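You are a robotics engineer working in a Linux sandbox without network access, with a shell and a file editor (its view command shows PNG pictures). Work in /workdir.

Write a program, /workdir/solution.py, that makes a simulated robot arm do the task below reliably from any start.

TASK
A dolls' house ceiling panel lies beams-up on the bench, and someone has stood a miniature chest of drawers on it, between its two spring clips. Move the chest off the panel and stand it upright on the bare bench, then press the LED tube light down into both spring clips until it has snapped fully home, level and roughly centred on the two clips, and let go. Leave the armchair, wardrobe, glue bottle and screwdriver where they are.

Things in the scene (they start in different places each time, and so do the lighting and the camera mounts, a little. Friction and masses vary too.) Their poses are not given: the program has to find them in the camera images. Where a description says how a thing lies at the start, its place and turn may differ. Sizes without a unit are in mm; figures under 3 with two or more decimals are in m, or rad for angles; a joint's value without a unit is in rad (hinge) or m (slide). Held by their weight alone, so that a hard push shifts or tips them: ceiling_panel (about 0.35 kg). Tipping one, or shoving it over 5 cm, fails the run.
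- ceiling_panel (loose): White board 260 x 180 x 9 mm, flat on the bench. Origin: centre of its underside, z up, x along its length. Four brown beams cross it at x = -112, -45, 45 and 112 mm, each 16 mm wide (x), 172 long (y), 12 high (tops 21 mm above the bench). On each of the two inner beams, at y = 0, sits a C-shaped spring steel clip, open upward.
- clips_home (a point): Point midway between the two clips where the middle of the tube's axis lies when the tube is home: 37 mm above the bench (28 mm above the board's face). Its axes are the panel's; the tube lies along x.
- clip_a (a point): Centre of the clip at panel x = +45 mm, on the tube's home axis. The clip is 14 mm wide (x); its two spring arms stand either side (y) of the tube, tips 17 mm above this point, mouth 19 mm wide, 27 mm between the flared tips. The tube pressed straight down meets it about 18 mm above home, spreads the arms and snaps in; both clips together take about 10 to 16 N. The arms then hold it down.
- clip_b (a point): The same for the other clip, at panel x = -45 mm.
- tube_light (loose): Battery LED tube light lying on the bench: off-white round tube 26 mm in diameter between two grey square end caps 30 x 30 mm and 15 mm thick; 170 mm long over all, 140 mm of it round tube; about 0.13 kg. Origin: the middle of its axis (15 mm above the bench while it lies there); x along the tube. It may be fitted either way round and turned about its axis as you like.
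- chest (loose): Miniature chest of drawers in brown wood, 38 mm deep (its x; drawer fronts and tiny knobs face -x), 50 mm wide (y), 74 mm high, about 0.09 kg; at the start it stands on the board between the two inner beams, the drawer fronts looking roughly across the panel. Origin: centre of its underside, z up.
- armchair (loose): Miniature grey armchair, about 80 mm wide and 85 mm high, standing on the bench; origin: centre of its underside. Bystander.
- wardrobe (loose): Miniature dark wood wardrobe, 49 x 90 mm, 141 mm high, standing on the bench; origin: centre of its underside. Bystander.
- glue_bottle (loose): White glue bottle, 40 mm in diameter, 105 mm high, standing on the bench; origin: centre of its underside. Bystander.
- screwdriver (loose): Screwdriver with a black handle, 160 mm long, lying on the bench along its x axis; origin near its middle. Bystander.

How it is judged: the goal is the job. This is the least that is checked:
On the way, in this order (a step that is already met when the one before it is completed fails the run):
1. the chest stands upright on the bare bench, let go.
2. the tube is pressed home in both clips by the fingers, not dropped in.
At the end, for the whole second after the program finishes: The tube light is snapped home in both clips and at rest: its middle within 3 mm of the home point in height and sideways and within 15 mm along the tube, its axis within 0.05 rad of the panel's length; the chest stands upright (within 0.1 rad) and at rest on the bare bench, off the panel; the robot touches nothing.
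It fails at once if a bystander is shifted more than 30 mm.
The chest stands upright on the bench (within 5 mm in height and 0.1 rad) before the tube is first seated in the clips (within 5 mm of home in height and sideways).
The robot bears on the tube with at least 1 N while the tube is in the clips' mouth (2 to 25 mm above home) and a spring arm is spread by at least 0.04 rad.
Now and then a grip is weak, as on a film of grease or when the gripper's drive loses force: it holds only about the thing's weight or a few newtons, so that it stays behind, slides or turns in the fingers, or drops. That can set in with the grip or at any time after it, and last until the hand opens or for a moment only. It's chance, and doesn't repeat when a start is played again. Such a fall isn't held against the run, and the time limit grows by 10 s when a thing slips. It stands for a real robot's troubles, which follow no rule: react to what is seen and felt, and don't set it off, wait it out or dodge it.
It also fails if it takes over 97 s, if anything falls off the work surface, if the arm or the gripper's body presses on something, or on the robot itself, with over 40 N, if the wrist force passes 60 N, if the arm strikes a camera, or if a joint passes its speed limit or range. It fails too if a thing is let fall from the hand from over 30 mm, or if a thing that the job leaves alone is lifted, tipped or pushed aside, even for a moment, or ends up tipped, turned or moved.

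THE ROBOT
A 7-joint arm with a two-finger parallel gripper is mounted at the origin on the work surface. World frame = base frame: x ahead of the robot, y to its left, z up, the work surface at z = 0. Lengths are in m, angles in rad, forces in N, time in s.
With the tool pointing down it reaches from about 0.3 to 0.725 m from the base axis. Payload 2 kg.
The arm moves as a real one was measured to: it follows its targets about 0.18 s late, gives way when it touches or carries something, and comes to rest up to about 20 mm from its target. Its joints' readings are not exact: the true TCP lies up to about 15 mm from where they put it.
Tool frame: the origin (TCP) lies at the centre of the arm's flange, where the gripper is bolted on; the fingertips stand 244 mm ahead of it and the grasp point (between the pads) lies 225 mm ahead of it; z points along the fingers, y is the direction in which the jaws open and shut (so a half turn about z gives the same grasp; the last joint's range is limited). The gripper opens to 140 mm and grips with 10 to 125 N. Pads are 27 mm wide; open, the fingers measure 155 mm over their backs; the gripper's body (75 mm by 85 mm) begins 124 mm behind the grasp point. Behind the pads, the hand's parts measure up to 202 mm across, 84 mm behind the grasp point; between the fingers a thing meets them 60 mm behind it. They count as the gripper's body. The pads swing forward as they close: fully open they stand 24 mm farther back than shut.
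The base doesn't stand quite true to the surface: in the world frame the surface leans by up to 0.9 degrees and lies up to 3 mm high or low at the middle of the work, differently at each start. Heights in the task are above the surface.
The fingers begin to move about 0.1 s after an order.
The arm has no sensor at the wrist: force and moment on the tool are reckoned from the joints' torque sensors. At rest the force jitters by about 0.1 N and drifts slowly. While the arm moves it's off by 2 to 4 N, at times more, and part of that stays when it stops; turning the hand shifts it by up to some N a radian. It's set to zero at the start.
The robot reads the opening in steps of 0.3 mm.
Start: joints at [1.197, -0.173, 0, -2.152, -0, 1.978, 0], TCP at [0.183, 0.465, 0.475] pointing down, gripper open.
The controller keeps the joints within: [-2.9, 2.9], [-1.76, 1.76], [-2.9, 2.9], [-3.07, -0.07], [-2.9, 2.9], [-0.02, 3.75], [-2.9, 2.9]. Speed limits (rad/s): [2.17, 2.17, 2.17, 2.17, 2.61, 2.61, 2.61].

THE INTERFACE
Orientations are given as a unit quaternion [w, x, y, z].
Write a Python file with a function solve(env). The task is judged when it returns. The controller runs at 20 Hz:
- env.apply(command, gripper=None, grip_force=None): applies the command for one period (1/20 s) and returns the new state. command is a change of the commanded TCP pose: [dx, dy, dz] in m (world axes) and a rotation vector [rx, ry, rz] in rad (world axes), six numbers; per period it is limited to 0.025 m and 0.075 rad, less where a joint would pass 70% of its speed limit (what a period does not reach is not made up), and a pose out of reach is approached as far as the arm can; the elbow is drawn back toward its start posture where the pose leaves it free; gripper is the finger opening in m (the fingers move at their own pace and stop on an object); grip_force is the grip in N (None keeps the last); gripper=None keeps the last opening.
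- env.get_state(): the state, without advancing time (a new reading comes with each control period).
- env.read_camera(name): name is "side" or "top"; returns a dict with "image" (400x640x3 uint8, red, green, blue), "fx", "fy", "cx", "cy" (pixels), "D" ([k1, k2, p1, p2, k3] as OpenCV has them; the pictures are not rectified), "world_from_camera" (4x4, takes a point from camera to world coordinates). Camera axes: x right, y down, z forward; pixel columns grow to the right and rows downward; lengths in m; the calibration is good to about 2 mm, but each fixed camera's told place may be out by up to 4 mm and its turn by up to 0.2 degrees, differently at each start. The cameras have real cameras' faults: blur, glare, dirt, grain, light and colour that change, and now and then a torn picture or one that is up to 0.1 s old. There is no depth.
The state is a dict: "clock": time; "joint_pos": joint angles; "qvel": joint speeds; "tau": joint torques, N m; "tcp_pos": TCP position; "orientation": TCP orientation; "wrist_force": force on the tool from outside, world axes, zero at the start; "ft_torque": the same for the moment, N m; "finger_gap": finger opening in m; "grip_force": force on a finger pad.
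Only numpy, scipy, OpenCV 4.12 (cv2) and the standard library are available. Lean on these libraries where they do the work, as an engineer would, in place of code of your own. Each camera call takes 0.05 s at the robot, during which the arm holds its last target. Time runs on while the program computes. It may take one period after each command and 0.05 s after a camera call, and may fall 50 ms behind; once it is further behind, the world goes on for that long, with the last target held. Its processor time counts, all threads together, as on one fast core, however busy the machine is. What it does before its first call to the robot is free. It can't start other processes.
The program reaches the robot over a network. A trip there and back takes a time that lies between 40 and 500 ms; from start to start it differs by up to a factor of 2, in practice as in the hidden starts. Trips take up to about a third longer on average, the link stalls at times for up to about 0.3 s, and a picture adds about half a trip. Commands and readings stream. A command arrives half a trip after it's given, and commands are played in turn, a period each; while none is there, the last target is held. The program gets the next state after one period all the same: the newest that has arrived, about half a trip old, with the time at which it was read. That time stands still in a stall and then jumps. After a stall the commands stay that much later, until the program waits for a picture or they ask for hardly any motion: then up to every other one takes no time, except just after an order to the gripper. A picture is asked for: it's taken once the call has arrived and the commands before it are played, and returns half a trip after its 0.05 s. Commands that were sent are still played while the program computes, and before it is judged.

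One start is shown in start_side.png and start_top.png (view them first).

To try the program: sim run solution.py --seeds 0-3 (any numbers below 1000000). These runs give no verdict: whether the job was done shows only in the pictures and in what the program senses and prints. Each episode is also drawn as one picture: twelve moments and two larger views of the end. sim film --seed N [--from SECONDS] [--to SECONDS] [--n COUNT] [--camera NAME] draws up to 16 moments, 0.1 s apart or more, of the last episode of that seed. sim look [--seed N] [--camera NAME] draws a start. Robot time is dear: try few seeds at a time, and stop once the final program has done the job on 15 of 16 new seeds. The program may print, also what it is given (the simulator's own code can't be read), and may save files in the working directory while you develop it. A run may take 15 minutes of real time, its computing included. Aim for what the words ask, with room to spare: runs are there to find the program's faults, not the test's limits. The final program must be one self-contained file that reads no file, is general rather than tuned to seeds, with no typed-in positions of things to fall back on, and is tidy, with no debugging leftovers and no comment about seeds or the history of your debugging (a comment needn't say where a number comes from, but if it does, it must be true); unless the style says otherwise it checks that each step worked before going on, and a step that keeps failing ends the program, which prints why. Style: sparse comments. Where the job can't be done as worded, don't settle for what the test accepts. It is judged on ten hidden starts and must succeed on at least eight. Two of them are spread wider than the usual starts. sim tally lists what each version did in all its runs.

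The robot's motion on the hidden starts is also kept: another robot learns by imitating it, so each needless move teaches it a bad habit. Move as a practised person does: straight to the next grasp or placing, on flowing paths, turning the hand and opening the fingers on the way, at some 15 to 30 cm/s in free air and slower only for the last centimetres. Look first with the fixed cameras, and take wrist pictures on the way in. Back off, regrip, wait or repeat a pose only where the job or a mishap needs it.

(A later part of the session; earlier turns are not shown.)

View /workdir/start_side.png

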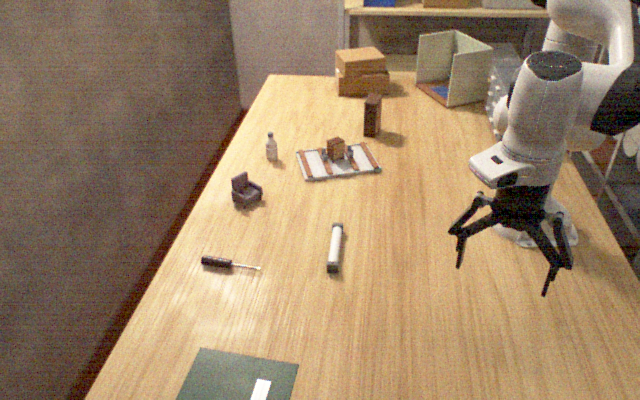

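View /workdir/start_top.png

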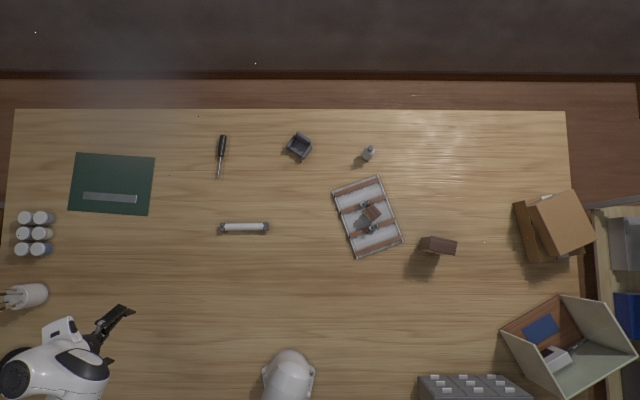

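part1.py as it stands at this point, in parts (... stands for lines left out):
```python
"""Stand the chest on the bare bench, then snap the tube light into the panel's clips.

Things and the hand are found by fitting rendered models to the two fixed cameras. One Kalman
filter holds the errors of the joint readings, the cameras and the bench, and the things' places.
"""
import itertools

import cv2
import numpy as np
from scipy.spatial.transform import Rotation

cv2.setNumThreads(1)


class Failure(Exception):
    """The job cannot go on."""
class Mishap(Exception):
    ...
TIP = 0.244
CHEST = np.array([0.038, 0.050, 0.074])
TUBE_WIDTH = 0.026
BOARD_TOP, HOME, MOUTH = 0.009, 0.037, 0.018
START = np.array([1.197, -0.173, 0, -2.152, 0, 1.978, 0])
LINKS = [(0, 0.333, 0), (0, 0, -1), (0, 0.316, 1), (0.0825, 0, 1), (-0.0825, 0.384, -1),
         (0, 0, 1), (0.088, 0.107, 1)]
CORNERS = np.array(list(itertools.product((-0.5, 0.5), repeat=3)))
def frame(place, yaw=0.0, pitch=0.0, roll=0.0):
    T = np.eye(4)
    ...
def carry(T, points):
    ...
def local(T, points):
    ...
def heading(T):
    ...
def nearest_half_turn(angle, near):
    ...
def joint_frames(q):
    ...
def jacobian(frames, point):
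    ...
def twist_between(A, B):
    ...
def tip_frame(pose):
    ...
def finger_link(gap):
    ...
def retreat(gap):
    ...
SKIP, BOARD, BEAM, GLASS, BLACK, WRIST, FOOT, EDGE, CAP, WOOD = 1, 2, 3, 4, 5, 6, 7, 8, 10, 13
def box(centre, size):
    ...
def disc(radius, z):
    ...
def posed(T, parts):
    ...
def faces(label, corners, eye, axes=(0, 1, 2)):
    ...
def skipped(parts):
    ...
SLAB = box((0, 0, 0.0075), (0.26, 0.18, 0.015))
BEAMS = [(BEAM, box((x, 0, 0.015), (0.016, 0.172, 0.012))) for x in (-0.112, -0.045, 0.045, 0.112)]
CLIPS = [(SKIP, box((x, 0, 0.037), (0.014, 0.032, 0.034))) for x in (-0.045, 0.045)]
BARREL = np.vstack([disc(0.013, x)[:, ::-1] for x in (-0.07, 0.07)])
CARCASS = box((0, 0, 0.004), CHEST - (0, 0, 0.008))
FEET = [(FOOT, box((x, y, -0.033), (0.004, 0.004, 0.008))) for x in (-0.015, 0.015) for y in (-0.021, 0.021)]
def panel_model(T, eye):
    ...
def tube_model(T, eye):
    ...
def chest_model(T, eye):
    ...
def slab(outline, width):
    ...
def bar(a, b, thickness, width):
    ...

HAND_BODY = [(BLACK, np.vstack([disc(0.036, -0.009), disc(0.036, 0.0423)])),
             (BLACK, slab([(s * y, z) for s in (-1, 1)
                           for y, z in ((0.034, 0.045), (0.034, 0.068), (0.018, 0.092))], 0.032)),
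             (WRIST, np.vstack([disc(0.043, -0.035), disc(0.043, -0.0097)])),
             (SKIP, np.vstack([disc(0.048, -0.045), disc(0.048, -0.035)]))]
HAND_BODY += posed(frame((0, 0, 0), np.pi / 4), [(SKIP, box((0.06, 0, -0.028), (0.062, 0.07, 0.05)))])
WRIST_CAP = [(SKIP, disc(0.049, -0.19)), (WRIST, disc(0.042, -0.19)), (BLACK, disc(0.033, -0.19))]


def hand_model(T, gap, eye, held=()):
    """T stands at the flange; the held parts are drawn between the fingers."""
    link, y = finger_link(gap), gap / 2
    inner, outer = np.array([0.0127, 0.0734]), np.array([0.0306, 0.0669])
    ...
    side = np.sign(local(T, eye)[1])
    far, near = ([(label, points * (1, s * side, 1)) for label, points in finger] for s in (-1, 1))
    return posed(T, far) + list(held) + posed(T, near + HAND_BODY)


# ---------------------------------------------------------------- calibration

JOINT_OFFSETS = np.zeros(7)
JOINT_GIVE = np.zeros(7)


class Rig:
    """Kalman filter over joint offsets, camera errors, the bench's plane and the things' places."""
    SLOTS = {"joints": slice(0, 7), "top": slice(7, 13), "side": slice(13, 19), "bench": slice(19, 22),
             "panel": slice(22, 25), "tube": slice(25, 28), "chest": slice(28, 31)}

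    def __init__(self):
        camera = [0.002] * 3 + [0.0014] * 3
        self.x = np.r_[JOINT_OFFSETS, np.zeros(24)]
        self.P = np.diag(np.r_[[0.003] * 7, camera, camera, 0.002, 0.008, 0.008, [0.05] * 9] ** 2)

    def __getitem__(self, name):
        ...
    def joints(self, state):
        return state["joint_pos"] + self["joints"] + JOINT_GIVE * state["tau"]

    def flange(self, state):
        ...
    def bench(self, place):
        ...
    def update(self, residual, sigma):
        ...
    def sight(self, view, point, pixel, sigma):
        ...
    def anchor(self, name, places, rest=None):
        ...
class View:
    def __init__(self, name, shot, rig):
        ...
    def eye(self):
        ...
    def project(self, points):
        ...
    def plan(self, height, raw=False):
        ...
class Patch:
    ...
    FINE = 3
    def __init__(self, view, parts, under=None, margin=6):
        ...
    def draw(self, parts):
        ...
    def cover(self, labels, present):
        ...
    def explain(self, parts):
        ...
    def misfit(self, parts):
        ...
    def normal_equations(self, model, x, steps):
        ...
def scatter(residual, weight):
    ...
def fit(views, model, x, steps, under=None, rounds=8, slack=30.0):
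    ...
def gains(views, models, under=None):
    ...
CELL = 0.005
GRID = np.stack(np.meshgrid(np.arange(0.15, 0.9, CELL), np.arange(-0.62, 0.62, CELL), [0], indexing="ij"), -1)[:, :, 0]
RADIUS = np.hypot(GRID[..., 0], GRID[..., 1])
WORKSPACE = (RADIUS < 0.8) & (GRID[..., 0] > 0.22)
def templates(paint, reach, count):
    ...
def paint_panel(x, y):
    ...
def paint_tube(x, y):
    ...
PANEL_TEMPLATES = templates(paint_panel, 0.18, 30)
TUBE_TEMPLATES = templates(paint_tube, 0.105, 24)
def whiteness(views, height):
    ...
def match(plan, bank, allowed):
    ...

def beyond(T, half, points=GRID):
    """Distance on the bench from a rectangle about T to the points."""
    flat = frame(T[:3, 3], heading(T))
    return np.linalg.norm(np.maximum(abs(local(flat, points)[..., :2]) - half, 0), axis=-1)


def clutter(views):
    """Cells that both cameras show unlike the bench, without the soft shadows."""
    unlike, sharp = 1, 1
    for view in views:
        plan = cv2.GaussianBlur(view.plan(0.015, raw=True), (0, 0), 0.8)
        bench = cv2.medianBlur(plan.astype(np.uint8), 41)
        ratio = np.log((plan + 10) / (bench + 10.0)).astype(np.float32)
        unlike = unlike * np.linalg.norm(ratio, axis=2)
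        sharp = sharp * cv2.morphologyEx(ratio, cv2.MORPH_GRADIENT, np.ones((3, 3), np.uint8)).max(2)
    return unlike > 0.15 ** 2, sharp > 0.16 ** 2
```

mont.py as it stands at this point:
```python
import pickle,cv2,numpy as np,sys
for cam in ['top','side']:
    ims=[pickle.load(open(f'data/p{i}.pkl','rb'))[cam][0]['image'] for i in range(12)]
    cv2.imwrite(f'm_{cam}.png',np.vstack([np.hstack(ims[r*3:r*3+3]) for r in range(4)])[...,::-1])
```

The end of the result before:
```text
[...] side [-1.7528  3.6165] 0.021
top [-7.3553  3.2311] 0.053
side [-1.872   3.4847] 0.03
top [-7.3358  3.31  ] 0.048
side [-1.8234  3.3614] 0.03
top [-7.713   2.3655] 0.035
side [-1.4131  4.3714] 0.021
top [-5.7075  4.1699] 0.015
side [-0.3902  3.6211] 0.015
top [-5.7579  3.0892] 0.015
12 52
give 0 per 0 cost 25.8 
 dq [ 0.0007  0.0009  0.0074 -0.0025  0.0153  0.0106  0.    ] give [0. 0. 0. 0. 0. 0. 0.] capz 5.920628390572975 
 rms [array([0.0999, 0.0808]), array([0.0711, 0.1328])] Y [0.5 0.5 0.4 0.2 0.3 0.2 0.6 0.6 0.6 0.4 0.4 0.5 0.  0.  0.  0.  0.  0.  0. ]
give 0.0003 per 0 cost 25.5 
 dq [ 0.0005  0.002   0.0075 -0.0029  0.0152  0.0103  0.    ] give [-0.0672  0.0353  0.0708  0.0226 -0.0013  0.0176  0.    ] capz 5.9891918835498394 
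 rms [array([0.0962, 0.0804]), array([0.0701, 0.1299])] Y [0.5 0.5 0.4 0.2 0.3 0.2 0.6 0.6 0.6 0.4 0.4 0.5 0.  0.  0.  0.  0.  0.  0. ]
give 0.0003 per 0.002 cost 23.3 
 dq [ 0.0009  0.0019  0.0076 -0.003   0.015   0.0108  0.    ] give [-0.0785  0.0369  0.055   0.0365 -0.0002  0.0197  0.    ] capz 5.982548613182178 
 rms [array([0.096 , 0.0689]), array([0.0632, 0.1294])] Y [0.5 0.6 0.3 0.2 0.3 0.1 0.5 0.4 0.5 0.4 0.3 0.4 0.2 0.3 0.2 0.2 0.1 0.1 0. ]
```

```bash
cd /workdir; python3 - <<'E'
s=open('part1.py').read()
s=s.replace("""JOINT_OFFSETS = np.zeros(7)
JOINT_GIVE = np.zeros(7)
""","""# This arm's reading errors, measured with the cameras; the filter refines them in each run.
JOINT_OFFSETS = np.array([0.0007, 0.0009, 0.0074, -0.0025, 0.0153, 0.0106, 0.0])
""").replace(' + JOINT_GIVE * state["tau"]','').replace("[0.003] * 7","[0.002] * 7")
s=s.replace("WRIST_CAP = [(SKIP, disc(0.049, -0.19)), (WRIST, disc(0.042, -0.19)), (BLACK, disc(0.033, -0.19))]","WRIST_TOP = -0.184\nWRIST_CAP = [(label, disc(r, WRIST_TOP)) for label, r in ((SKIP, 0.049), (WRIST, 0.042), (BLACK, 0.0332))]")
s=s.replace("import itertools\n","import itertools\nfrom collections import deque\n").replace("from scipy.spatial","from scipy import ndimage\nfrom scipy.spatial")
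s=s[:s.index('def clutter(')]
s+='''def clutter(views, known):
    """Cells, other than the known ones, that both cameras show sharply unlike the bench."""
    unlike, sharp = 1, 1
    for view in views:
        plan = cv2.GaussianBlur(view.plan(0.015, raw=True), (0, 0), 0.8)
        ratio = np.log((plan + 10) / (cv2.medianBlur(plan.astype(np.uint8), 41).astype(np.float32) + 10))
        unlike = unlike * np.linalg.norm(ratio, axis=2)
        sharp = sharp * cv2.morphologyEx(ratio, cv2.MORPH_GRADIENT, np.ones((3, 3), np.uint8)).max(2)
    cells = (unlike > 0.17 ** 2) & ~known & (RADIUS > 0.2)
    return ndimage.binary_propagation(cells & (sharp > 0.22 ** 2), mask=cells)


def lookup(field, points):
    index = (np.atleast_2d(points)[:, :2] - GRID[0, 0, :2]) / CELL
    return ndimage.map_coordinates(field, index.T, order=1, mode="nearest")
'''
open('part1.py','w').write(s)
E
cat > part2.py <<'E'


# ---------------------------------------------------------------- the scene

PANEL_HALF, TUBE_HALF = (0.13, 0.09), (0.085, 0.015)
# Ways the chest can rest: pitch, roll, height of its centre, and the yaw after which it looks the same.
CHEST_RESTS = [(0, 0, 0.037, np.pi), (np.pi / 2, 0, 0.019, 2 * np.pi), (0, np.pi / 2, 0.025, 2 * np.pi),
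               (0, np.pi, 0.037, np.pi)]


class Scene:
    def __init__(self, rig):
        self.rig, self.turns = rig, {}
        self.room = self.first_plan = self.first_dark = None

    def __getitem__(self, name):
        T = self.turns[name].copy()
        T[:3, 3] = self.rig[name]
        return T

    def __setitem__(self, name, T):
        self.turns[name] = T
        self.rig[name][:] = T[:3, 3]

    def on_bench(self, x, height=0.0):
        _, along_x, along_y = self.rig["bench"]
        lean = frame((x[0], x[1], self.rig.bench(x) + height), 0, -along_x, along_y)
        return lean @ frame((0, 0, 0), x[2])

    def home(self, above=0.0):
        return self["panel"] @ frame((0, 0, HOME + above))

    def backdrop(self, eye):
        return panel_model(self["panel"], eye)

    def locate(self, name, views, model, guess, height, under=None):
        """Fit a thing that lies flat on the bench in each view, and tie the views together."""
        fits = [fit([view], lambda x, eye: model(self.on_bench(x, height), eye), guess, (0.002, 0.002, 0.025), under)
                for view in views]
        self.turns[name] = self.on_bench(0.7 * fits[0] + 0.3 * fits[1])
        places = [(view, self.on_bench(x, height)[:3, 3]) for view, x in zip(views, fits)]
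        if abs(fits[0][2] - fits[1][2]) > 0.08 or not self.rig.anchor(name, places, height):
            raise Mishap(f"the cameras disagree about the {name}")

    def survey(self, views):
        """Find everything in the top and side views, with the arm out of the way."""
        plan = whiteness(views, 0.016)
        guess, score = match(plan, PANEL_TEMPLATES, WORKSPACE)
        if score < 2.5:
            raise Mishap("the panel is not to be seen")
        hidden = [(SKIP, box((0, 0, 0.046), (0.066, 0.11, 0.074)))]
        self.locate("panel", views, lambda T, eye: panel_model(T, eye) + posed(T, hidden), guess, 0.0)
        off_panel = beyond(self["panel"], PANEL_HALF)
        dark = np.max([cv2.GaussianBlur(view.plan(0.035)[..., 1:].sum(2), (0, 0), 1.6) for view in views], 0)
        if self.room is not None:
            self.find_moved_chest(views, dark)
            self.find_moved_tube(views, plan, off_panel)
            return
        guess, score = match(plan, TUBE_TEMPLATES, WORKSPACE & (off_panel > 0.01))
        if score < 1.0:
            raise Mishap("the tube is not to be seen")
        self.locate("tube", views, tube_model, guess, 0.015, self.backdrop)
        between_beams = beyond(self["panel"], (0.02, 0.075)) == 0
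        self.find_chest(views, [darkest(dark, between_beams)], CHEST_RESTS[:1], loose=False)
        known = (off_panel < 0.02) | (beyond(self["tube"], TUBE_HALF) < 0.025)
        self.room = ndimage.distance_transform_edt(~clutter(views, known)) * CELL
        self.first_plan = plan

    def support(self, place):
        return self.rig.bench(place) + BOARD_TOP * (beyond(self["panel"], PANEL_HALF, place) == 0)

    def find_chest(self, views, places, rests, loose):
        def drawn(T):
            return lambda eye: chest_model(T, eye) + posed(self["panel"], CLIPS)

        def settle(T, free):
            def moved(x):
                return frame(T[:3, 3] + (x[0], x[1], 0), x[2]) @ frame(*(((0, 0, x[3]), 0, *x[4:]) if free else [(0, 0, 0)])) \
                    @ frame(-T[:3, 3]) @ T
            steps = (0.002, 0.002, 0.07, 0.002, 0.07, 0.07)[:6 if free else 3]
            return moved(fit(views, lambda x, eye: drawn(moved(x))(eye), np.zeros(len(steps)), steps, self.backdrop, 6))

        def best(frames, count):
            gain = gains(views, [drawn(T) for T in frames], self.backdrop)
            return [frames[k] for k in np.argsort(-gain)[:count]], gain.max()

        found = []
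        for place, (pitch, roll, height, period) in itertools.product(places, rests):
            centre = (place[0], place[1], self.support(place) + height)
            for _ in range(2):
                turned = [frame(centre, yaw, pitch, roll) for yaw in np.arange(0, period, np.pi / 10)]
                T = settle(best(turned, 1)[0][0], False)
                centre = T[:3, 3]
            found += [T, settle(T @ frame((0, 0, 0), *((np.pi / 2, 0) if height == 0.037 else (0, np.pi))), False)]
        (T,), gain = best(found, 1)
        if loose and beyond(self["panel"], PANEL_HALF, T[:3, 3]) < 0.035:
            (T,), gain = best([settle(T, True) for T in best(found, 4)[0]], 1)
        if gain < 0.15:
            raise Mishap("the chest is not to be seen")
        self.turns["chest"] = T
        self.rig.anchor("chest", [(view, T[:3, 3]) for view in views], T[2, 3] - self.rig.bench(T[:3, 3]))

    def find_moved_chest(self, views, dark):
        allowed = WORKSPACE & (self.room > 0.02)
        self.find_chest(views, [darkest(dark, allowed)], CHEST_RESTS, loose=True)

    def find_moved_tube(self, views, plan, off_panel):
        guess, score = match(plan, TUBE_TEMPLATES, WORKSPACE & (off_panel > 0.01))
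        self.locate("tube", views, tube_model, guess, 0.015, self.backdrop)

    def sight_hand(self, view, state, held=lambda eye: []):
        """Correct the filter by the wrist's cap from above, or by the gripper from the side."""
        T = self.rig.flange(state)

        def shifted(x):
            return frame(view.across @ x) @ T

        def model(x, eye):
            if view.name == "top":
                return posed(shifted(x), WRIST_CAP)
            return hand_model(shifted(x), state["finger_gap"], eye, held(eye))

        mark = (0, 0, WRIST_TOP if view.name == "top" else 0.12)
        x = fit([view], model, (0, 0), (0.002, 0.002), self.backdrop if view.name == "side" else None, 10)
        pixel = view.project(carry(shifted(x), mark))
        return self.rig.sight(view, lambda: carry(self.rig.flange(state), mark), pixel, 0.3)

    def hand_mask(self, state, eye):
        return skipped(hand_model(self.rig.flange(state), state["finger_gap"], eye))

    def chest_parked(self):
        T = self["chest"]
        return (T[2, 2] > 0.97 and beyond(self["panel"], PANEL_HALF, T[:3, 3]) > 0.04
                and beyond(self["tube"], TUBE_HALF, T[:3, 3]) > 0.05)

    def chest_stands(self, view, state):
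        """Whether the side view shows the chest upright where it was put."""
        T = self["chest"]
        mask = self.hand_mask(state, view.eye)

        def model(x, eye):
            return chest_model(self.on_bench(x, CHEST[2] / 2), eye)

        start = np.r_[T[:2, 3], heading(T)]
        x = fit([view], model, start, (0.002, 0.002, 0.07), lambda eye: self.backdrop(eye) + mask, 5, slack=5)
        gain = gains([view], [lambda eye: model(x, eye)], lambda eye: self.backdrop(eye) + mask)[0]
        return np.linalg.norm(x[:2] - start[:2]) < 0.009 and abs(x[2] - start[2]) < 0.3 and gain > 0.4

    def track_panel(self, view, cover):
        """Follow the panel in the side view if it has been nudged."""
        T = self["panel"]
        start = np.r_[T[:2, 3], heading(T)]
        x = fit([view], lambda x, eye: panel_model(self.on_bench(x), eye) + cover, start, (0.002, 0.002, 0.025), None, 5)
        if np.linalg.norm(x[:2] - start[:2]) > 0.003 or abs(x[2] - start[2]) > 0.03:
            self["panel"] = self.on_bench(x)

    def track_tube(self, view, base, state, guesses):
        """Fit (along, up, pitch) of the tube in the plane of frame base; None if it is not there."""
        mask = self.hand_mask(state, view.eye)

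        def model(x, eye):
            return tube_model(base @ frame((x[0], 0, x[1]), 0, x[2]), eye) + mask

        def under(eye):
            return self.backdrop(eye) + mask

        gain = gains([view], [lambda eye, x=x: model(x, eye) for x in guesses], under)
        x = fit([view], model, guesses[gain.argmax()], (0.002, 0.002, 0.025), under, 8)
        return x if gains([view], [lambda eye: model(x, eye)], under)[0] > 0.1 else None

    def free_spot(self, eye, elbow_room):
        """Bare bench for the chest, on the way to the tube and in sight of the side camera."""
        chest, tube, places = self["chest"][:3, 3], self["tube"][:3, 3], GRID[..., :2]
        line = (tube - eye)[:2] / np.linalg.norm((tube - eye)[:2])
        off_line = abs((places - tube[:2]) @ (-line[1], line[0]))
        shortfalls = [4 * (0.075 - beyond(self["panel"], PANEL_HALF)), 4 * (0.09 - beyond(self["tube"], TUBE_HALF)),
                      4 * (elbow_room - self.room), 4 * (0.37 - RADIUS), 4 * (RADIUS - 0.66), 0.1 - off_line]
        cost = (1.3 * np.linalg.norm(places - chest[:2], axis=2) + np.linalg.norm(places - tube[:2], axis=2)
                + 5 * np.maximum(shortfalls, 0).sum(0))
        return darkest(cost, WORKSPACE)

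    def headroom(self, start, end, reach, chest=True):
        """Height of what stands under the hand, or a thing reaching out of it, between two poses."""
        path = np.linspace(start, end, 20)
        points = np.vstack([path[:, :3] + d * np.c_[np.cos(path[:, 3]), np.sin(path[:, 3]), np.zeros(20)]
                            for d in np.linspace(-reach, reach, 5)])
        tops = [(lookup(self.room, points).min() < 0.04, 0.141),
                (chest and np.linalg.norm(points[:, :2] - self.rig["chest"][:2], axis=1).min() < 0.09, 0.083)]
        return self.rig.bench((start + end) / 2) + max([0.054] + [top for near, top in tops if near])


def darkest(field, allowed):
    return GRID[np.unravel_index(np.where(allowed, field, np.inf).argmin(), field.shape)]


# ---------------------------------------------------------------- the arm

PERIOD = 0.05
# The arm behaves as these springs with dry friction (N m); the commands are offset to cancel it.
JOINT_SPRINGS = np.diag([40.0, 30, 50, 25, 35, 25, 10])
HAND_SPRINGS = np.diag([400.0, 400, 400, 15, 15, 15])
FRICTION = np.array([0.3, 0.85, 0.3, 0.9, 0.62, 0.42, 0.42])
IMBALANCE = np.array([0, -1.35, -0.15, 1.3, 0, -0.2, 0])
TO_FLANGE = frame((0, 0, -TIP))


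class Arm:
    def __init__(self, env, rig):
        self.env, self.rig, self.state = env, rig, env.get_state()
        self.command = joint_frames(START)[-1]
        self.pose = np.r_[self.tip()[:3, 3], heading(self.tip()), 0]
        self.trail = deque([tip_frame(self.pose) @ TO_FLANGE] * 5, 5)
        self.forces = deque([0.0] * 20, 20)
        self.trim = np.zeros(6)
        self.gap, self.squeeze, self.held, self.weight = 0.14, 30.0, None, 0.0

    def tip(self):
        return self.rig.flange(self.state) @ frame((0, 0, TIP))

    def picture(self, name):
        view = View(name, self.env.read_camera(name), self.rig)
        self.state = self.env.get_state()
        return view

    def step(self, pose, push=0.0, yielding=False):
        """One period toward a pose. A yielding hand does not fight what holds it off that pose."""
        frames = joint_frames(self.rig.joints(self.state))
        actual, goal = frames[-1], tip_frame(pose) @ TO_FLANGE
        speed = twist_between(self.trail[-1], goal) / PERIOD
        self.trail.append(goal)
        error = twist_between(actual, self.trail[0]) * (not yielding)
        J = jacobian(frames, actual[:3, 3])
        inverse = np.linalg.pinv(J)
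        calm = np.exp(-np.linalg.norm(speed[:2]) / 0.04 - np.linalg.norm(speed[3:]) / 0.3)
        self.trim += 0.06 * calm * error * (1, 1, abs(speed[2]) < 0.01, 1, 1, 1)
        self.trim = np.clip(self.trim, -TRIM_LIMIT, TRIM_LIMIT)
        torque = (IMBALANCE + FRICTION * np.tanh(inverse @ (0.4 * speed + error) / 0.003)
                  + jacobian(frames, carry(actual, (0, 0, TIP)))[2] * (self.weight - push))
        offset = (J @ np.linalg.solve(JOINT_SPRINGS + J.T @ HAND_SPRINGS @ J, torque) - J @ self.rig["joints"]
                  + 0.08 * speed + self.trim)
        move = twist_between(self.command, displaced(goal, offset))
        move /= max(1, np.linalg.norm(move[:3]) / 0.024, np.linalg.norm(move[3:]) / 0.073,
                    abs(inverse @ move / JOINT_STEP).max())
        self.command, self.pose = displaced(self.command, move), np.array(pose)
        self.state = self.env.apply(move, gripper=self.gap, grip_force=self.squeeze)
        self.forces.append(self.state["wrist_force"][2])
        if self.held and self.state["finger_gap"] < self.held - 0.008:
            raise Mishap("the thing slipped out of the fingers")

    def resistance(self):
        forces = list(self.forces)
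        return np.mean(forces[-2:]) - np.median(forces[:-5])

    def halt(self):
        """Make the height the hand has reached its target."""
        self.pose[2] = self.tip()[2, 3]
        self.trail.extend([tip_frame(self.pose) @ TO_FLANGE] * 5)

    def travel(self, legs, stop_at=12.0):
        """Flow through (pose, speed) legs, each starting before the last has ended. True if stopped by contact."""
        start = last = self.pose.copy()
        plan, end, length = [], 0.0, 0.0
        for pose, speed in legs:
            change = pose - last
            before, length = length, max(np.linalg.norm(change[:3]) / speed, np.linalg.norm(change[3:]) / 0.85,
                                         2.2 * np.sqrt(np.linalg.norm(change[:3])), 0.2)
            begin = end - 0.42 * min(before, length)
            plan.append((change, begin, length))
            last, end = pose, begin + length
        for t in np.arange(PERIOD, end + PERIOD, PERIOD):
            self.step(start + sum(change * ease((t - begin) / length) for change, begin, length in plan))
            if t > plan[min(1, len(plan) - 1)][1] and self.resistance() > stop_at:
                self.halt()
                return True
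        return False

    def settle(self, within, periods=16):
        for _ in range(periods):
            miss = twist_between(self.tip(), tip_frame(self.pose))
            if np.linalg.norm(miss[:3]) < within and np.linalg.norm(miss[3:]) < 12 * within:
                return
            if self.resistance() > 6:
                return self.halt()
            self.step(self.pose)

    def shut(self, squeeze):
        self.gap, self.squeeze = 0.0, squeeze
        self.step(self.pose, yielding=True)

    def confirm_grip(self, width, weight):
        gaps = [1.0, 1.0]
        for _ in range(30):
            gaps.append(self.state["finger_gap"])
            if gaps[-3] - gaps[-1] < 0.001 and gaps[-1] < width + 0.008 and self.state["grip_force"] > 0.5 * self.squeeze:
                break
            self.step(self.pose, yielding=True)
        if not width - 0.005 < gaps[-1] < width + 0.008:
            raise Mishap(f"the fingers closed to {gaps[-1] * 1000:.0f} mm instead of {width * 1000:.0f}")
        self.held, self.weight = gaps[-1], weight

    def let_go(self, gap):
        clear = min(self.state["finger_gap"] + 0.006, gap - 0.002)
        self.gap, self.held, self.weight = gap, None, 0.0
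        for _ in range(20):
            self.step(self.pose, yielding=True)
            if self.state["finger_gap"] > clear:
                return

    def wrist_choice(self, yaw, place, near):
        """The yaw, up to half turns, that is nearest another and within the last joint's range."""
        options = nearest_half_turn(yaw, near) + np.pi * np.array([0, -1, 1])
        options = options[abs(options - np.arctan2(place[1], place[0])) < 2.3]
        return options[abs(options - near).argmin()]


TRIM_LIMIT = np.array([0.008, 0.008, 0.008, 0.02, 0.02, 0.02])
JOINT_STEP = 0.66 * PERIOD * np.array([2.17] * 4 + [2.61] * 3)


def ease(t):
    return 0.5 - 0.5 * np.cos(np.pi * np.clip(t, 0, 1))


def displaced(T, twist):
    moved = T.copy()
    moved[:3, :3] = cv2.Rodrigues(twist[3:])[0] @ T[:3, :3]
    moved[:3, 3] += twist[:3]
    return moved


def at_height(pose, z):
    return np.r_[pose[:2], z, pose[3:]]


# ---------------------------------------------------------------- the job

FAST, NEAR, CREEP = 0.22, 0.12, 0.025
PRESS = 22.0
HOVER = MOUTH + 0.016


class Job:
    def __init__(self, env):
        self.rig = Rig()
        self.arm, self.scene = Arm(env, self.rig), Scene(self.rig)
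        self.side_eye = None

    def run(self):
        for attempt in range(7):
            try:
                if attempt:
                    self.stand_back()
                self.survey()
                if not self.scene.chest_parked():
                    self.park_chest()
                self.fit_tube()
                return
            except Mishap as mishap:
                print(f"{self.arm.state['clock']:.1f} s: {mishap}")
        raise Failure("too many mishaps")

    def survey(self):
        arm = self.arm
        views = [arm.picture("top"), arm.picture("side")]
        self.side_eye = views[1].eye
        first = self.scene.room is None
        self.scene.survey(views)
        if first:
            self.scene.sight_hand(views[1], arm.state)

    def stand_back(self):
        """Open the hand and draw it in toward the base, out of both cameras' way."""
        arm = self.arm
        if self.scene.room is None:
            return
        arm.halt()
        arm.let_go(max(0.06, arm.state["finger_gap"] + 0.02))
        azimuth = np.arctan2(arm.pose[1], arm.pose[0])
        lookout = np.r_[0.29 * np.cos(azimuth), 0.29 * np.sin(azimuth), 0.2, arm.pose[3], 0]
        arm.travel([(at_height(arm.pose, max(arm.pose[2], 0.13)), FAST), (lookout, FAST)], stop_at=np.inf)
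        arm.settle(0.01)

    def reach(self, goal, above, reach, chest=True):
        """Legs from here over the things on the way to a point above the goal."""
        pose = self.arm.pose
        clear = self.scene.headroom(pose, goal, reach, chest) + above
        legs = [(at_height(pose, clear), FAST)] if pose[2] < clear - 0.005 else []
        return legs + [(at_height(goal, clear), FAST)]

    def chest_grasp(self):
        """The hand's pose on the chest, the width it grips, and how far it turns the chest toward upright."""
        arm, T = self.arm, self.scene["chest"]
        centre, up = T[:3, 3], T[:3, 2]
        across = int(abs(T[2, 0]) > abs(T[2, 1]) + 0.3)
        yaw = arm.wrist_choice(np.arctan2(T[1, across], T[0, across]) + np.pi / 2, centre, arm.pose[3])
        ahead = np.array([np.cos(yaw), np.sin(yaw), 0])
        turn = np.clip(np.arctan2(up @ ahead, up[2]), -np.pi / 2, np.pi / 2)
        flange = centre + 0.35 * np.sin(turn / 2) * ahead
        if abs(turn) > 0.6 and not (0.36 < np.hypot(*flange[:2]) < 0.72
                                    and lookup(self.scene.room, np.linspace(centre, flange, 6)[2:]).min() > 0.07):
            turn = 0.0
        pose = np.r_[centre + (0.008 if up[2] > -0.5 else -0.008) * up, yaw, turn / 2]
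        pose[:3] += tip_frame(pose)[:3, 2] * (retreat(CHEST[across]) + 0.004 * (abs(up[2]) < 0.7))
        return pose, CHEST[across], turn

    def park_chest(self):
        arm, scene = self.arm, self.scene
        grasp, width, turn = self.chest_grasp()
        standing = scene["chest"][2, 2] > 0.85
        arm.gap = width + 0.036
        arm.travel(self.reach(grasp, 0.035, 0.03) + [(grasp, NEAR)])
        arm.settle(0.003)
        arm.shut(30.0)
        scene.sight_hand(arm.picture("top"), arm.state)
        arm.confirm_grip(width, 0.9)
        scene.sight_hand(arm.picture("side"), arm.state, lambda eye: skipped(chest_model(scene["chest"], eye)))
        grip = np.linalg.inv(arm.tip()) @ scene["chest"]
        grip[1, 3] = 0

        spot = scene.free_spot(self.side_eye, 0.11 if standing else 0.25)
        if standing:
            yaw = (grasp[3] + arm.wrist_choice(heading(scene["tube"]), self.rig["tube"], grasp[3])) / 2
        else:
            yaw = arm.wrist_choice(np.arctan2(spot[1], spot[0]) + np.pi / 2, spot, grasp[3])
        place = np.r_[0, 0, 0, yaw, -turn / 2]
        corners = carry(tip_frame(place) @ grip, CORNERS * CHEST)
        place[:3] = np.r_[spot[:2] - corners.mean(0)[:2], self.rig.bench(spot) - corners[:, 2].min()]
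        legs = self.reach(place, 0.018 + max(-corners[:, 2].min(), 0.035), 0.03, chest=False)
        legs += [(place + (0, 0, 0.004, 0, 0), NEAR), (place - (0, 0, 0.016, 0, 0), CREEP)]
        if not arm.travel(legs, stop_at=3.5):
            arm.halt()
        scene["chest"] = arm.tip() @ grip
        arm.let_go(width + 0.028)
        if not scene.chest_parked():
            raise Mishap("the chest needs another move")

    def grasp_tube(self, from_afar):
        """Grip the tube at its middle; returns its frame as seen from the fingertips."""
        arm, scene = self.arm, self.scene
        T = scene["tube"]
        yaws = {arm.wrist_choice(heading(T), T[:3, 3], arm.pose[3] + d) for d in (-0.5, 0, 0.5)}
        yaw = min(yaws, key=lambda y: abs(y - arm.pose[3]) + abs(y - self.fitting_yaw(y)))
        pitch = -np.arcsin(T[2, 0]) * np.sign(np.cos(yaw - heading(T)))
        depth = 0.0105 if T[2, 3] - self.rig.bench(T[:3, 3]) < 0.04 else 0.014
        grasp = np.r_[T[:3, 3] - (0, 0, depth + retreat(TUBE_WIDTH)), yaw, pitch]
        if from_afar:
            arm.travel(self.reach(grasp, 0.03, 0.03) + [(grasp, NEAR)], stop_at=8.0)
        else:
            arm.travel([(grasp, NEAR)])
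        arm.settle(0.0025)
        arm.shut(70.0)
        if from_afar and not scene.chest_stands(arm.picture("side"), arm.state) and self.chest_unchecked:
            self.chest_unchecked = False
            raise Mishap("the chest is not standing where it was put")
        arm.confirm_grip(TUBE_WIDTH, 1.3)
        along, _, up = local(self.grip_plane(), scene["tube"][:3, 3])
        return np.array([along, up, 0.0])

    def grip_plane(self):
        return self.arm.tip() @ frame((0, 0, 0), 0, 0, np.pi)

    def fitting_yaw(self, near):
        return self.arm.wrist_choice(heading(self.scene["panel"]), self.rig["panel"], near)

    def over_clips(self, grip, above):
        """The hand's pose that holds the tube level over the clips, with the fingers between them."""
        pose = np.r_[0, 0, 0, self.fitting_yaw(self.arm.pose[3]), -np.clip(grip[2], -0.6, 0.6)]
        offset = carry(frame((0, 0, 0), *pose[3:]), (np.clip(grip[0], -0.018, 0.018), 0, grip[1]))
        pose[:3] = self.scene.home(above)[:3, 3] - offset
        return pose

    def aim(self, grip):
        """Look at the hand, the panel and the tube in the fingers; returns the grip as seen."""
        arm, scene = self.arm, self.scene
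        arm.settle(0.003)
        scene.sight_hand(arm.picture("top"), arm.state)
        view = arm.picture("side")
        tube = tube_model(self.grip_plane() @ frame((grip[0], 0, grip[1])), view.eye)
        scene.sight_hand(view, arm.state, lambda eye: tube)
        scene.track_panel(view, skipped(tube) + scene.hand_mask(arm.state, view.eye))
        guesses = [grip + (0, 0, pitch) for pitch in (0, -0.15, 0.15, -0.35, 0.35, -0.6, 0.6)]
        seen = scene.track_tube(view, self.grip_plane(), arm.state, guesses)
        return grip if seen is None else seen

    def press(self, grip):
        """Bear down until the tube stops, or the hand has gone too deep for it to be still in the grip."""
        arm = self.arm
        start, seat = arm.pose.copy(), self.over_clips(grip, 0.0)
        rest, heights, push = np.median(arm.forces), [], 0.0
        for t in np.arange(PERIOD, 2.5, PERIOD):
            push = min(PRESS - 4, push + 1.0) if t < 1 else min(PRESS + 8, push + 0.7)
            arm.step(start + (seat - start) * ease(t / 0.7), push, yielding=True)
            heights.append(arm.tip()[2, 3] - seat[2])
            stopped = len(heights) > 4 and heights[-5] - heights[-1] < 0.001 and heights[-1] < 0.007
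            if heights[-1] < -0.008 or stopped and arm.forces[-1] - rest > PRESS - 2:
                break
        arm.pose[:3] = arm.tip()[:3, 3]
        arm.halt()
        for share in (0.6, 0.3, 0, 0, 0):
            arm.step(arm.pose, share * push, yielding=True)

    def fit_tube(self):
        arm, scene = self.arm, self.scene
        self.chest_unchecked = True
        arm.gap = max(arm.gap, 0.06)
        for attempt in range(4):
            grip = self.grasp_tube(from_afar=attempt == 0)
            along, aside, up = local(scene.home(), self.rig["tube"])
            skew = nearest_half_turn(heading(scene["tube"]) - heading(scene["panel"]), 0)
            if abs(along) > 0.008 or abs(aside) > 0.004 or abs(skew) > 0.06 or abs(up - MOUTH) > 0.02:
                hover = self.over_clips(grip, HOVER)
                arm.travel(self.reach(hover, 0.035 - grip[1], 0.085) + [(hover, NEAR)])
                grip = self.aim(grip)
                arm.travel([(self.over_clips(grip, HOVER - 0.006), NEAR)])
                arm.settle(0.0015, 10)
                arm.travel([(self.over_clips(grip, MOUTH), 2 * CREEP)])
            if abs(grip[0]) < 0.026:
                self.press(grip)
            arm.let_go(0.05)
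            view = arm.picture("side")
            scene.track_panel(view, skipped(tube_model(scene.home(0.005), view.eye)) + scene.hand_mask(arm.state, view.eye))
            guesses = [np.array([0, up, pitch]) for up, pitch in ((0, 0), (MOUTH, 0), (0.009, 0.2), (0.009, -0.2))]
            seen = scene.track_tube(view, scene.home(), arm.state, guesses)
            if seen is None or not -0.005 < seen[1] < MOUTH + 0.006:
                raise Mishap("the tube is not in the clips")
            scene["tube"] = scene.home() @ frame((seen[0], 0, seen[1]), 0, seen[2])
            if seen[1] < 0.004 and abs(seen[2]) < 0.05:
                arm.travel([(at_height(arm.pose, arm.pose[2] + 0.09), FAST)], stop_at=np.inf)
                print(f"{arm.state['clock']:.1f} s: the tube is home")
                return
            print(f"{arm.state['clock']:.1f} s: the tube stands {seen[1] * 1000:.0f} mm proud")
        raise Failure("the tube does not snap home")


def solve(env):
    try:
        Job(env).run()
    except Failure as failure:
        print("giving up:", failure)
E
cat part1.py part2.py > solution.py
cat > off.py <<'E'
from solution import *
import solution as S,pickle,time
np.set_printoptions(suppress=True,linewidth=200,precision=4)
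def overlay(v,parts,size=400,margin=8):
    p=Patch(v,parts,margin=margin);lab=p.draw(parts);h,w=p.image.shape[:2]
    im=v.rgb[p.corner[1]:p.corner[1]+h,p.corner[0]:p.corner[0]+w];f=size/max(h,w)
    im=cv2.resize(im,(int(w*f),int(h*f)),interpolation=cv2.INTER_CUBIC);im=np.clip(im*220/np.percentile(im,98),0,255).astype('u1')
    L=cv2.resize(lab,im.shape[1::-1],interpolation=cv2.INTER_NEAREST_EXACT)
    e=(L!=np.roll(L,1,0))|(L!=np.roll(L,1,1));im[e]=(0,255,0)
    o=np.zeros((size,size,3),'u1');o[:im.shape[0],:im.shape[1]]=im;return o
def sheet(ims,n,name='z.png'):
    ims=list(ims)+[ims[0]*0]*(-len(ims)%n)
    cv2.imwrite(name,np.vstack([np.hstack(ims[i:i+n]) for i in range(0,len(ims),n)])[...,::-1])
if __name__=='__main__':
  m0,g0=S.match,S.gains;sc=[];gs=[]
  def m(*a): r=m0(*a);sc.append(round(float(r[1]),1));return r
  def g(*a): r=g0(*a);gs[:]=r;return r
  S.match,S.gains=m,g
  ims=[];rooms=[]
  for i in range(12):
    d=pickle.load(open(f'data/p{i}.pkl','rb'))
    for k in range(3):
        rig=Rig();s=Scene(rig);t=time.process_time();sc.clear()
        vs=[View(c,d[c][k],rig) for c in('top','side')]
        try: s.survey(vs)
        except Mishap as e: print(i,k,e);continue
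        ok=s.sight_hand(vs[1],d['s']);t=time.process_time()-t
        print(i,k,ok,rig['panel'],round(heading(s['panel']),3),rig['tube'],local(s['panel'],rig['chest']),round(nearest_half_turn(heading(s['chest'])-heading(s['panel'])-np.pi/2,0),2),sc,np.round(gs,2),round(t,2))
    ims+=[overlay(v,chest_model(s['chest'],v.eye),260) for v in vs]
    r=np.clip(vs[0].plan(.015)*130,0,255).astype('u1');r[s.room==0]=(255,0,0);sp=s.free_spot(vs[1].eye,.11)
    cv2.circle(r,tuple(((sp-GRID[0,0])[1::-1]/CELL).astype(int).tolist()),6,(0,0,255),-1);rooms.append(cv2.resize(r,None,fx=2,fy=2))
  sheet(ims,6);sheet(rooms,3,'z2.png')
E
OMP_NUM_THREADS=1 python3 off.py
```

View /workdir/z.png

View /workdir/z2.png

```text
0 0 True [0.5319 0.1007 0.    ] 2.781 [ 0.6386 -0.0813  0.0154] [0.0066 0.0302 0.046 ] -1.37 [10.5, 6.4] [1.27 1.34] 0.68
0 1 True [0.5319 0.1012 0.0002] 2.781 [ 0.6386 -0.0813  0.0154] [0.0064 0.0307 0.046 ] -1.37 [10.5, 6.4] [1.26 1.35] 0.7
0 2 True [0.5319 0.1007 0.    ] 2.781 [ 0.6385 -0.0813  0.0154] [0.0056 0.0305 0.046 ] -1.34 [10.5, 6.4] [1.27 1.41] 0.62
1 0 True [ 0.5457 -0.1675 -0.0012] 0.065 [0.5672 0.1804 0.0147] [0.0045 0.0054 0.046 ] -1.47 [11.1, 5.2] [2.74 2.04] 0.54
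1 1 True [ 0.5458 -0.1675 -0.0011] 0.065 [0.5671 0.1803 0.0145] [0.0044 0.0054 0.046 ] -1.47 [11.1, 5.3] [2.71 1.97] 0.54
1 2 True [ 0.5457 -0.1676 -0.0011] 0.065 [0.5671 0.1804 0.0146] [0.0048 0.0054 0.046 ] -1.45 [11.1, 5.3] [2.68 2.08] 0.54
2 0 True [ 0.5694 -0.1873  0.0003] 0.342 [0.4037 0.1971 0.0183] [ 0.0068 -0.0064  0.0459] -0.13 [12.7, 5.0] [2.98 2.29] 0.51
2 1 True [ 0.5694 -0.1874  0.0002] 0.341 [0.4037 0.1971 0.0184] [ 0.0064 -0.0063  0.0459] -0.14 [12.7, 5.0] [2.95 2.28] 0.5
2 2 True [ 0.5694 -0.1874  0.0002] 0.342 [0.4037 0.1971 0.0184] [ 0.0065 -0.0063  0.0459] -0.14 [12.7, 5.0] [2.97 2.31] 0.52
3 0 True [ 0.5666  0.1059 -0.001 ] 2.831 [ 0.5258 -0.1815  0.0147] [-0.0177  0.0108  0.0461] 0.46 [10.0, 6.0] [1.08 0.95] 0.54
3 1 True [ 0.5666  0.1059 -0.001 ] 2.832 [ 0.5268 -0.1829  0.0146] [-0.0046  0.0191  0.0461] 1.38 [10.0, 6.1] [1.82 2.3 ] 0.56
3 2 True [ 0.5665  0.1059 -0.001 ] 2.832 [ 0.5258 -0.1816  0.0151] [-0.017   0.0128  0.0461] -1.14 [10.0, 6.1] [0.85 0.87] 0.54
4 0 True [0.587  0.1826 0.0004] 2.84 [ 0.5367 -0.1768  0.0149] [0.0024 0.0024 0.046 ] -0.08 [13.2, 6.1] [2.94 2.23] 0.62
4 1 True [0.5869 0.1827 0.0004] 2.84 [ 0.5367 -0.1768  0.0148] [0.0022 0.0027 0.046 ] -0.07 [13.2, 6.0] [2.82 2.14] 0.61
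4 2 True [0.587  0.1826 0.0003] 2.84 [ 0.5367 -0.1768  0.0149] [0.0023 0.0024 0.046 ] -0.08 [13.2, 6.1] [2.88 2.23] 0.63
5 0 True [ 0.4142 -0.2625 -0.0017] 2.985 [0.494  0.094  0.0159] [-0.0042  0.0276  0.0458] 0.31 [11.4, 5.0] [1.74 2.05] 0.53
5 1 True [ 0.4143 -0.2623 -0.0018] 2.985 [0.494  0.094  0.0159] [-0.0016  0.024   0.0459] -0.08 [11.4, 5.3] [2.62 1.83] 0.49
5 2 True [ 0.4143 -0.2624 -0.0019] 2.985 [0.494 0.094 0.016] [-0.0057  0.0286  0.0457] 0.5 [11.3, 4.9] [1.75 1.84] 0.54
6 0 True [ 0.5514 -0.2605 -0.0022] 2.938 [0.4071 0.2609 0.0156] [ 0.0006 -0.0038  0.0461] -0.19 [11.4, 7.1] [2.99 2.13] 0.54
6 1 True [ 0.5513 -0.2606 -0.0021] 2.938 [0.4071 0.2608 0.0156] [ 0.0002 -0.0038  0.0461] -0.19 [11.4, 7.1] [2.97 2.08] 0.54
6 2 True [ 0.5513 -0.2606 -0.0021] 2.939 [0.4071 0.2607 0.0155] [ 0.0009 -0.004   0.0461] -0.18 [11.4, 7.1] [2.9 2.1] 0.55
7 0 True [ 0.4936  0.2422 -0.0017] 0.218 [ 0.4418 -0.113   0.0149] [-0.0061  0.0445  0.0459] -1.49 [10.4, 6.7] [2.24 1.87] 0.48
7 1 True [ 0.4937  0.2422 -0.0017] 0.219 [ 0.4418 -0.1131  0.0149] [-0.0064  0.0443  0.0459] -1.49 [10.3, 6.6] [2.3  1.88] 0.5
7 2 True [ 0.4937  0.2422 -0.0017] 0.219 [ 0.442  -0.1131  0.0149] [-0.0064  0.0443  0.0459] -1.49 [10.4, 6.7] [2.25 1.86] 0.5
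8 0 True [0.5286 0.2619 0.0005] 3.053 [ 0.6551 -0.2474  0.0129] [-0.0068 -0.0095  0.0461] -0.35 [11.4, 6.8] [2.69 1.74] 0.59
8 1 True [0.5286 0.2618 0.0005] 3.053 [ 0.6552 -0.2476  0.0128] [-0.0068 -0.0098  0.0461] -0.36 [11.5, 6.7] [2.61 1.68] 0.62
8 2 True [0.5285 0.2618 0.0005] 3.054 [ 0.6551 -0.2475  0.0129] [-0.0069 -0.0098  0.0461] -0.35 [11.5, 6.8] [2.61 1.71] 0.64
9 0 True [ 0.6106 -0.2546 -0.0012] 0.214 [0.4538 0.2612 0.0129] [0.0089 0.0141 0.046 ] 0.12 [10.9, 6.3] [3.18 2.29] 0.56
9 1 True [ 0.6107 -0.2547 -0.0012] 0.214 [0.4538 0.2612 0.0129] [0.0086 0.0129 0.046 ] 0.09 [10.5, 6.0] [3.23 2.33] 0.54
9 2 True [ 0.6106 -0.2546 -0.0012] 0.214 [0.4537 0.2613 0.0129] [0.0083 0.013  0.046 ] 0.08 [10.9, 6.4] [3.17 2.28] 0.55
10 0 True [ 0.4735  0.0809 -0.0021] 2.796 [ 0.3803 -0.2534  0.0124] [-0.0122  0.0201  0.046 ] 0.45 [8.4, 3.1] [0.92 0.92] 0.65
10 1 True [ 0.4735  0.0807 -0.0021] 2.797 [ 0.38   -0.2542  0.0121] [0.0034 0.0277 0.046 ] 0.08 [8.1, 3.0] [2.06 1.52] 0.65
10 2 True [ 0.4734  0.0812 -0.0019] 2.797 [ 0.3799 -0.2538  0.013 ] [0.0034 0.0277 0.046 ] 0.06 [9.1, 2.8] [1.98 1.53] 0.63
11 0 True [ 0.4915  0.0596 -0.0006] 2.882 [ 0.4615 -0.2675  0.0135] [0.0009 0.0365 0.0459] -1.25 [11.7, 7.4] [2.4  1.91] 0.52
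11 1 True [ 0.4915  0.0596 -0.0007] 2.882 [ 0.4615 -0.2675  0.0135] [0.0041 0.0358 0.046 ] -1.39 [11.7, 7.3] [1.6  2.35] 0.54
11 2 True [ 0.4915  0.0596 -0.0007] 2.882 [ 0.4615 -0.2676  0.0134] [0.0029 0.035  0.046 ] -1.31 [11.7, 7.4] [2.47 1.92] 0.48
```

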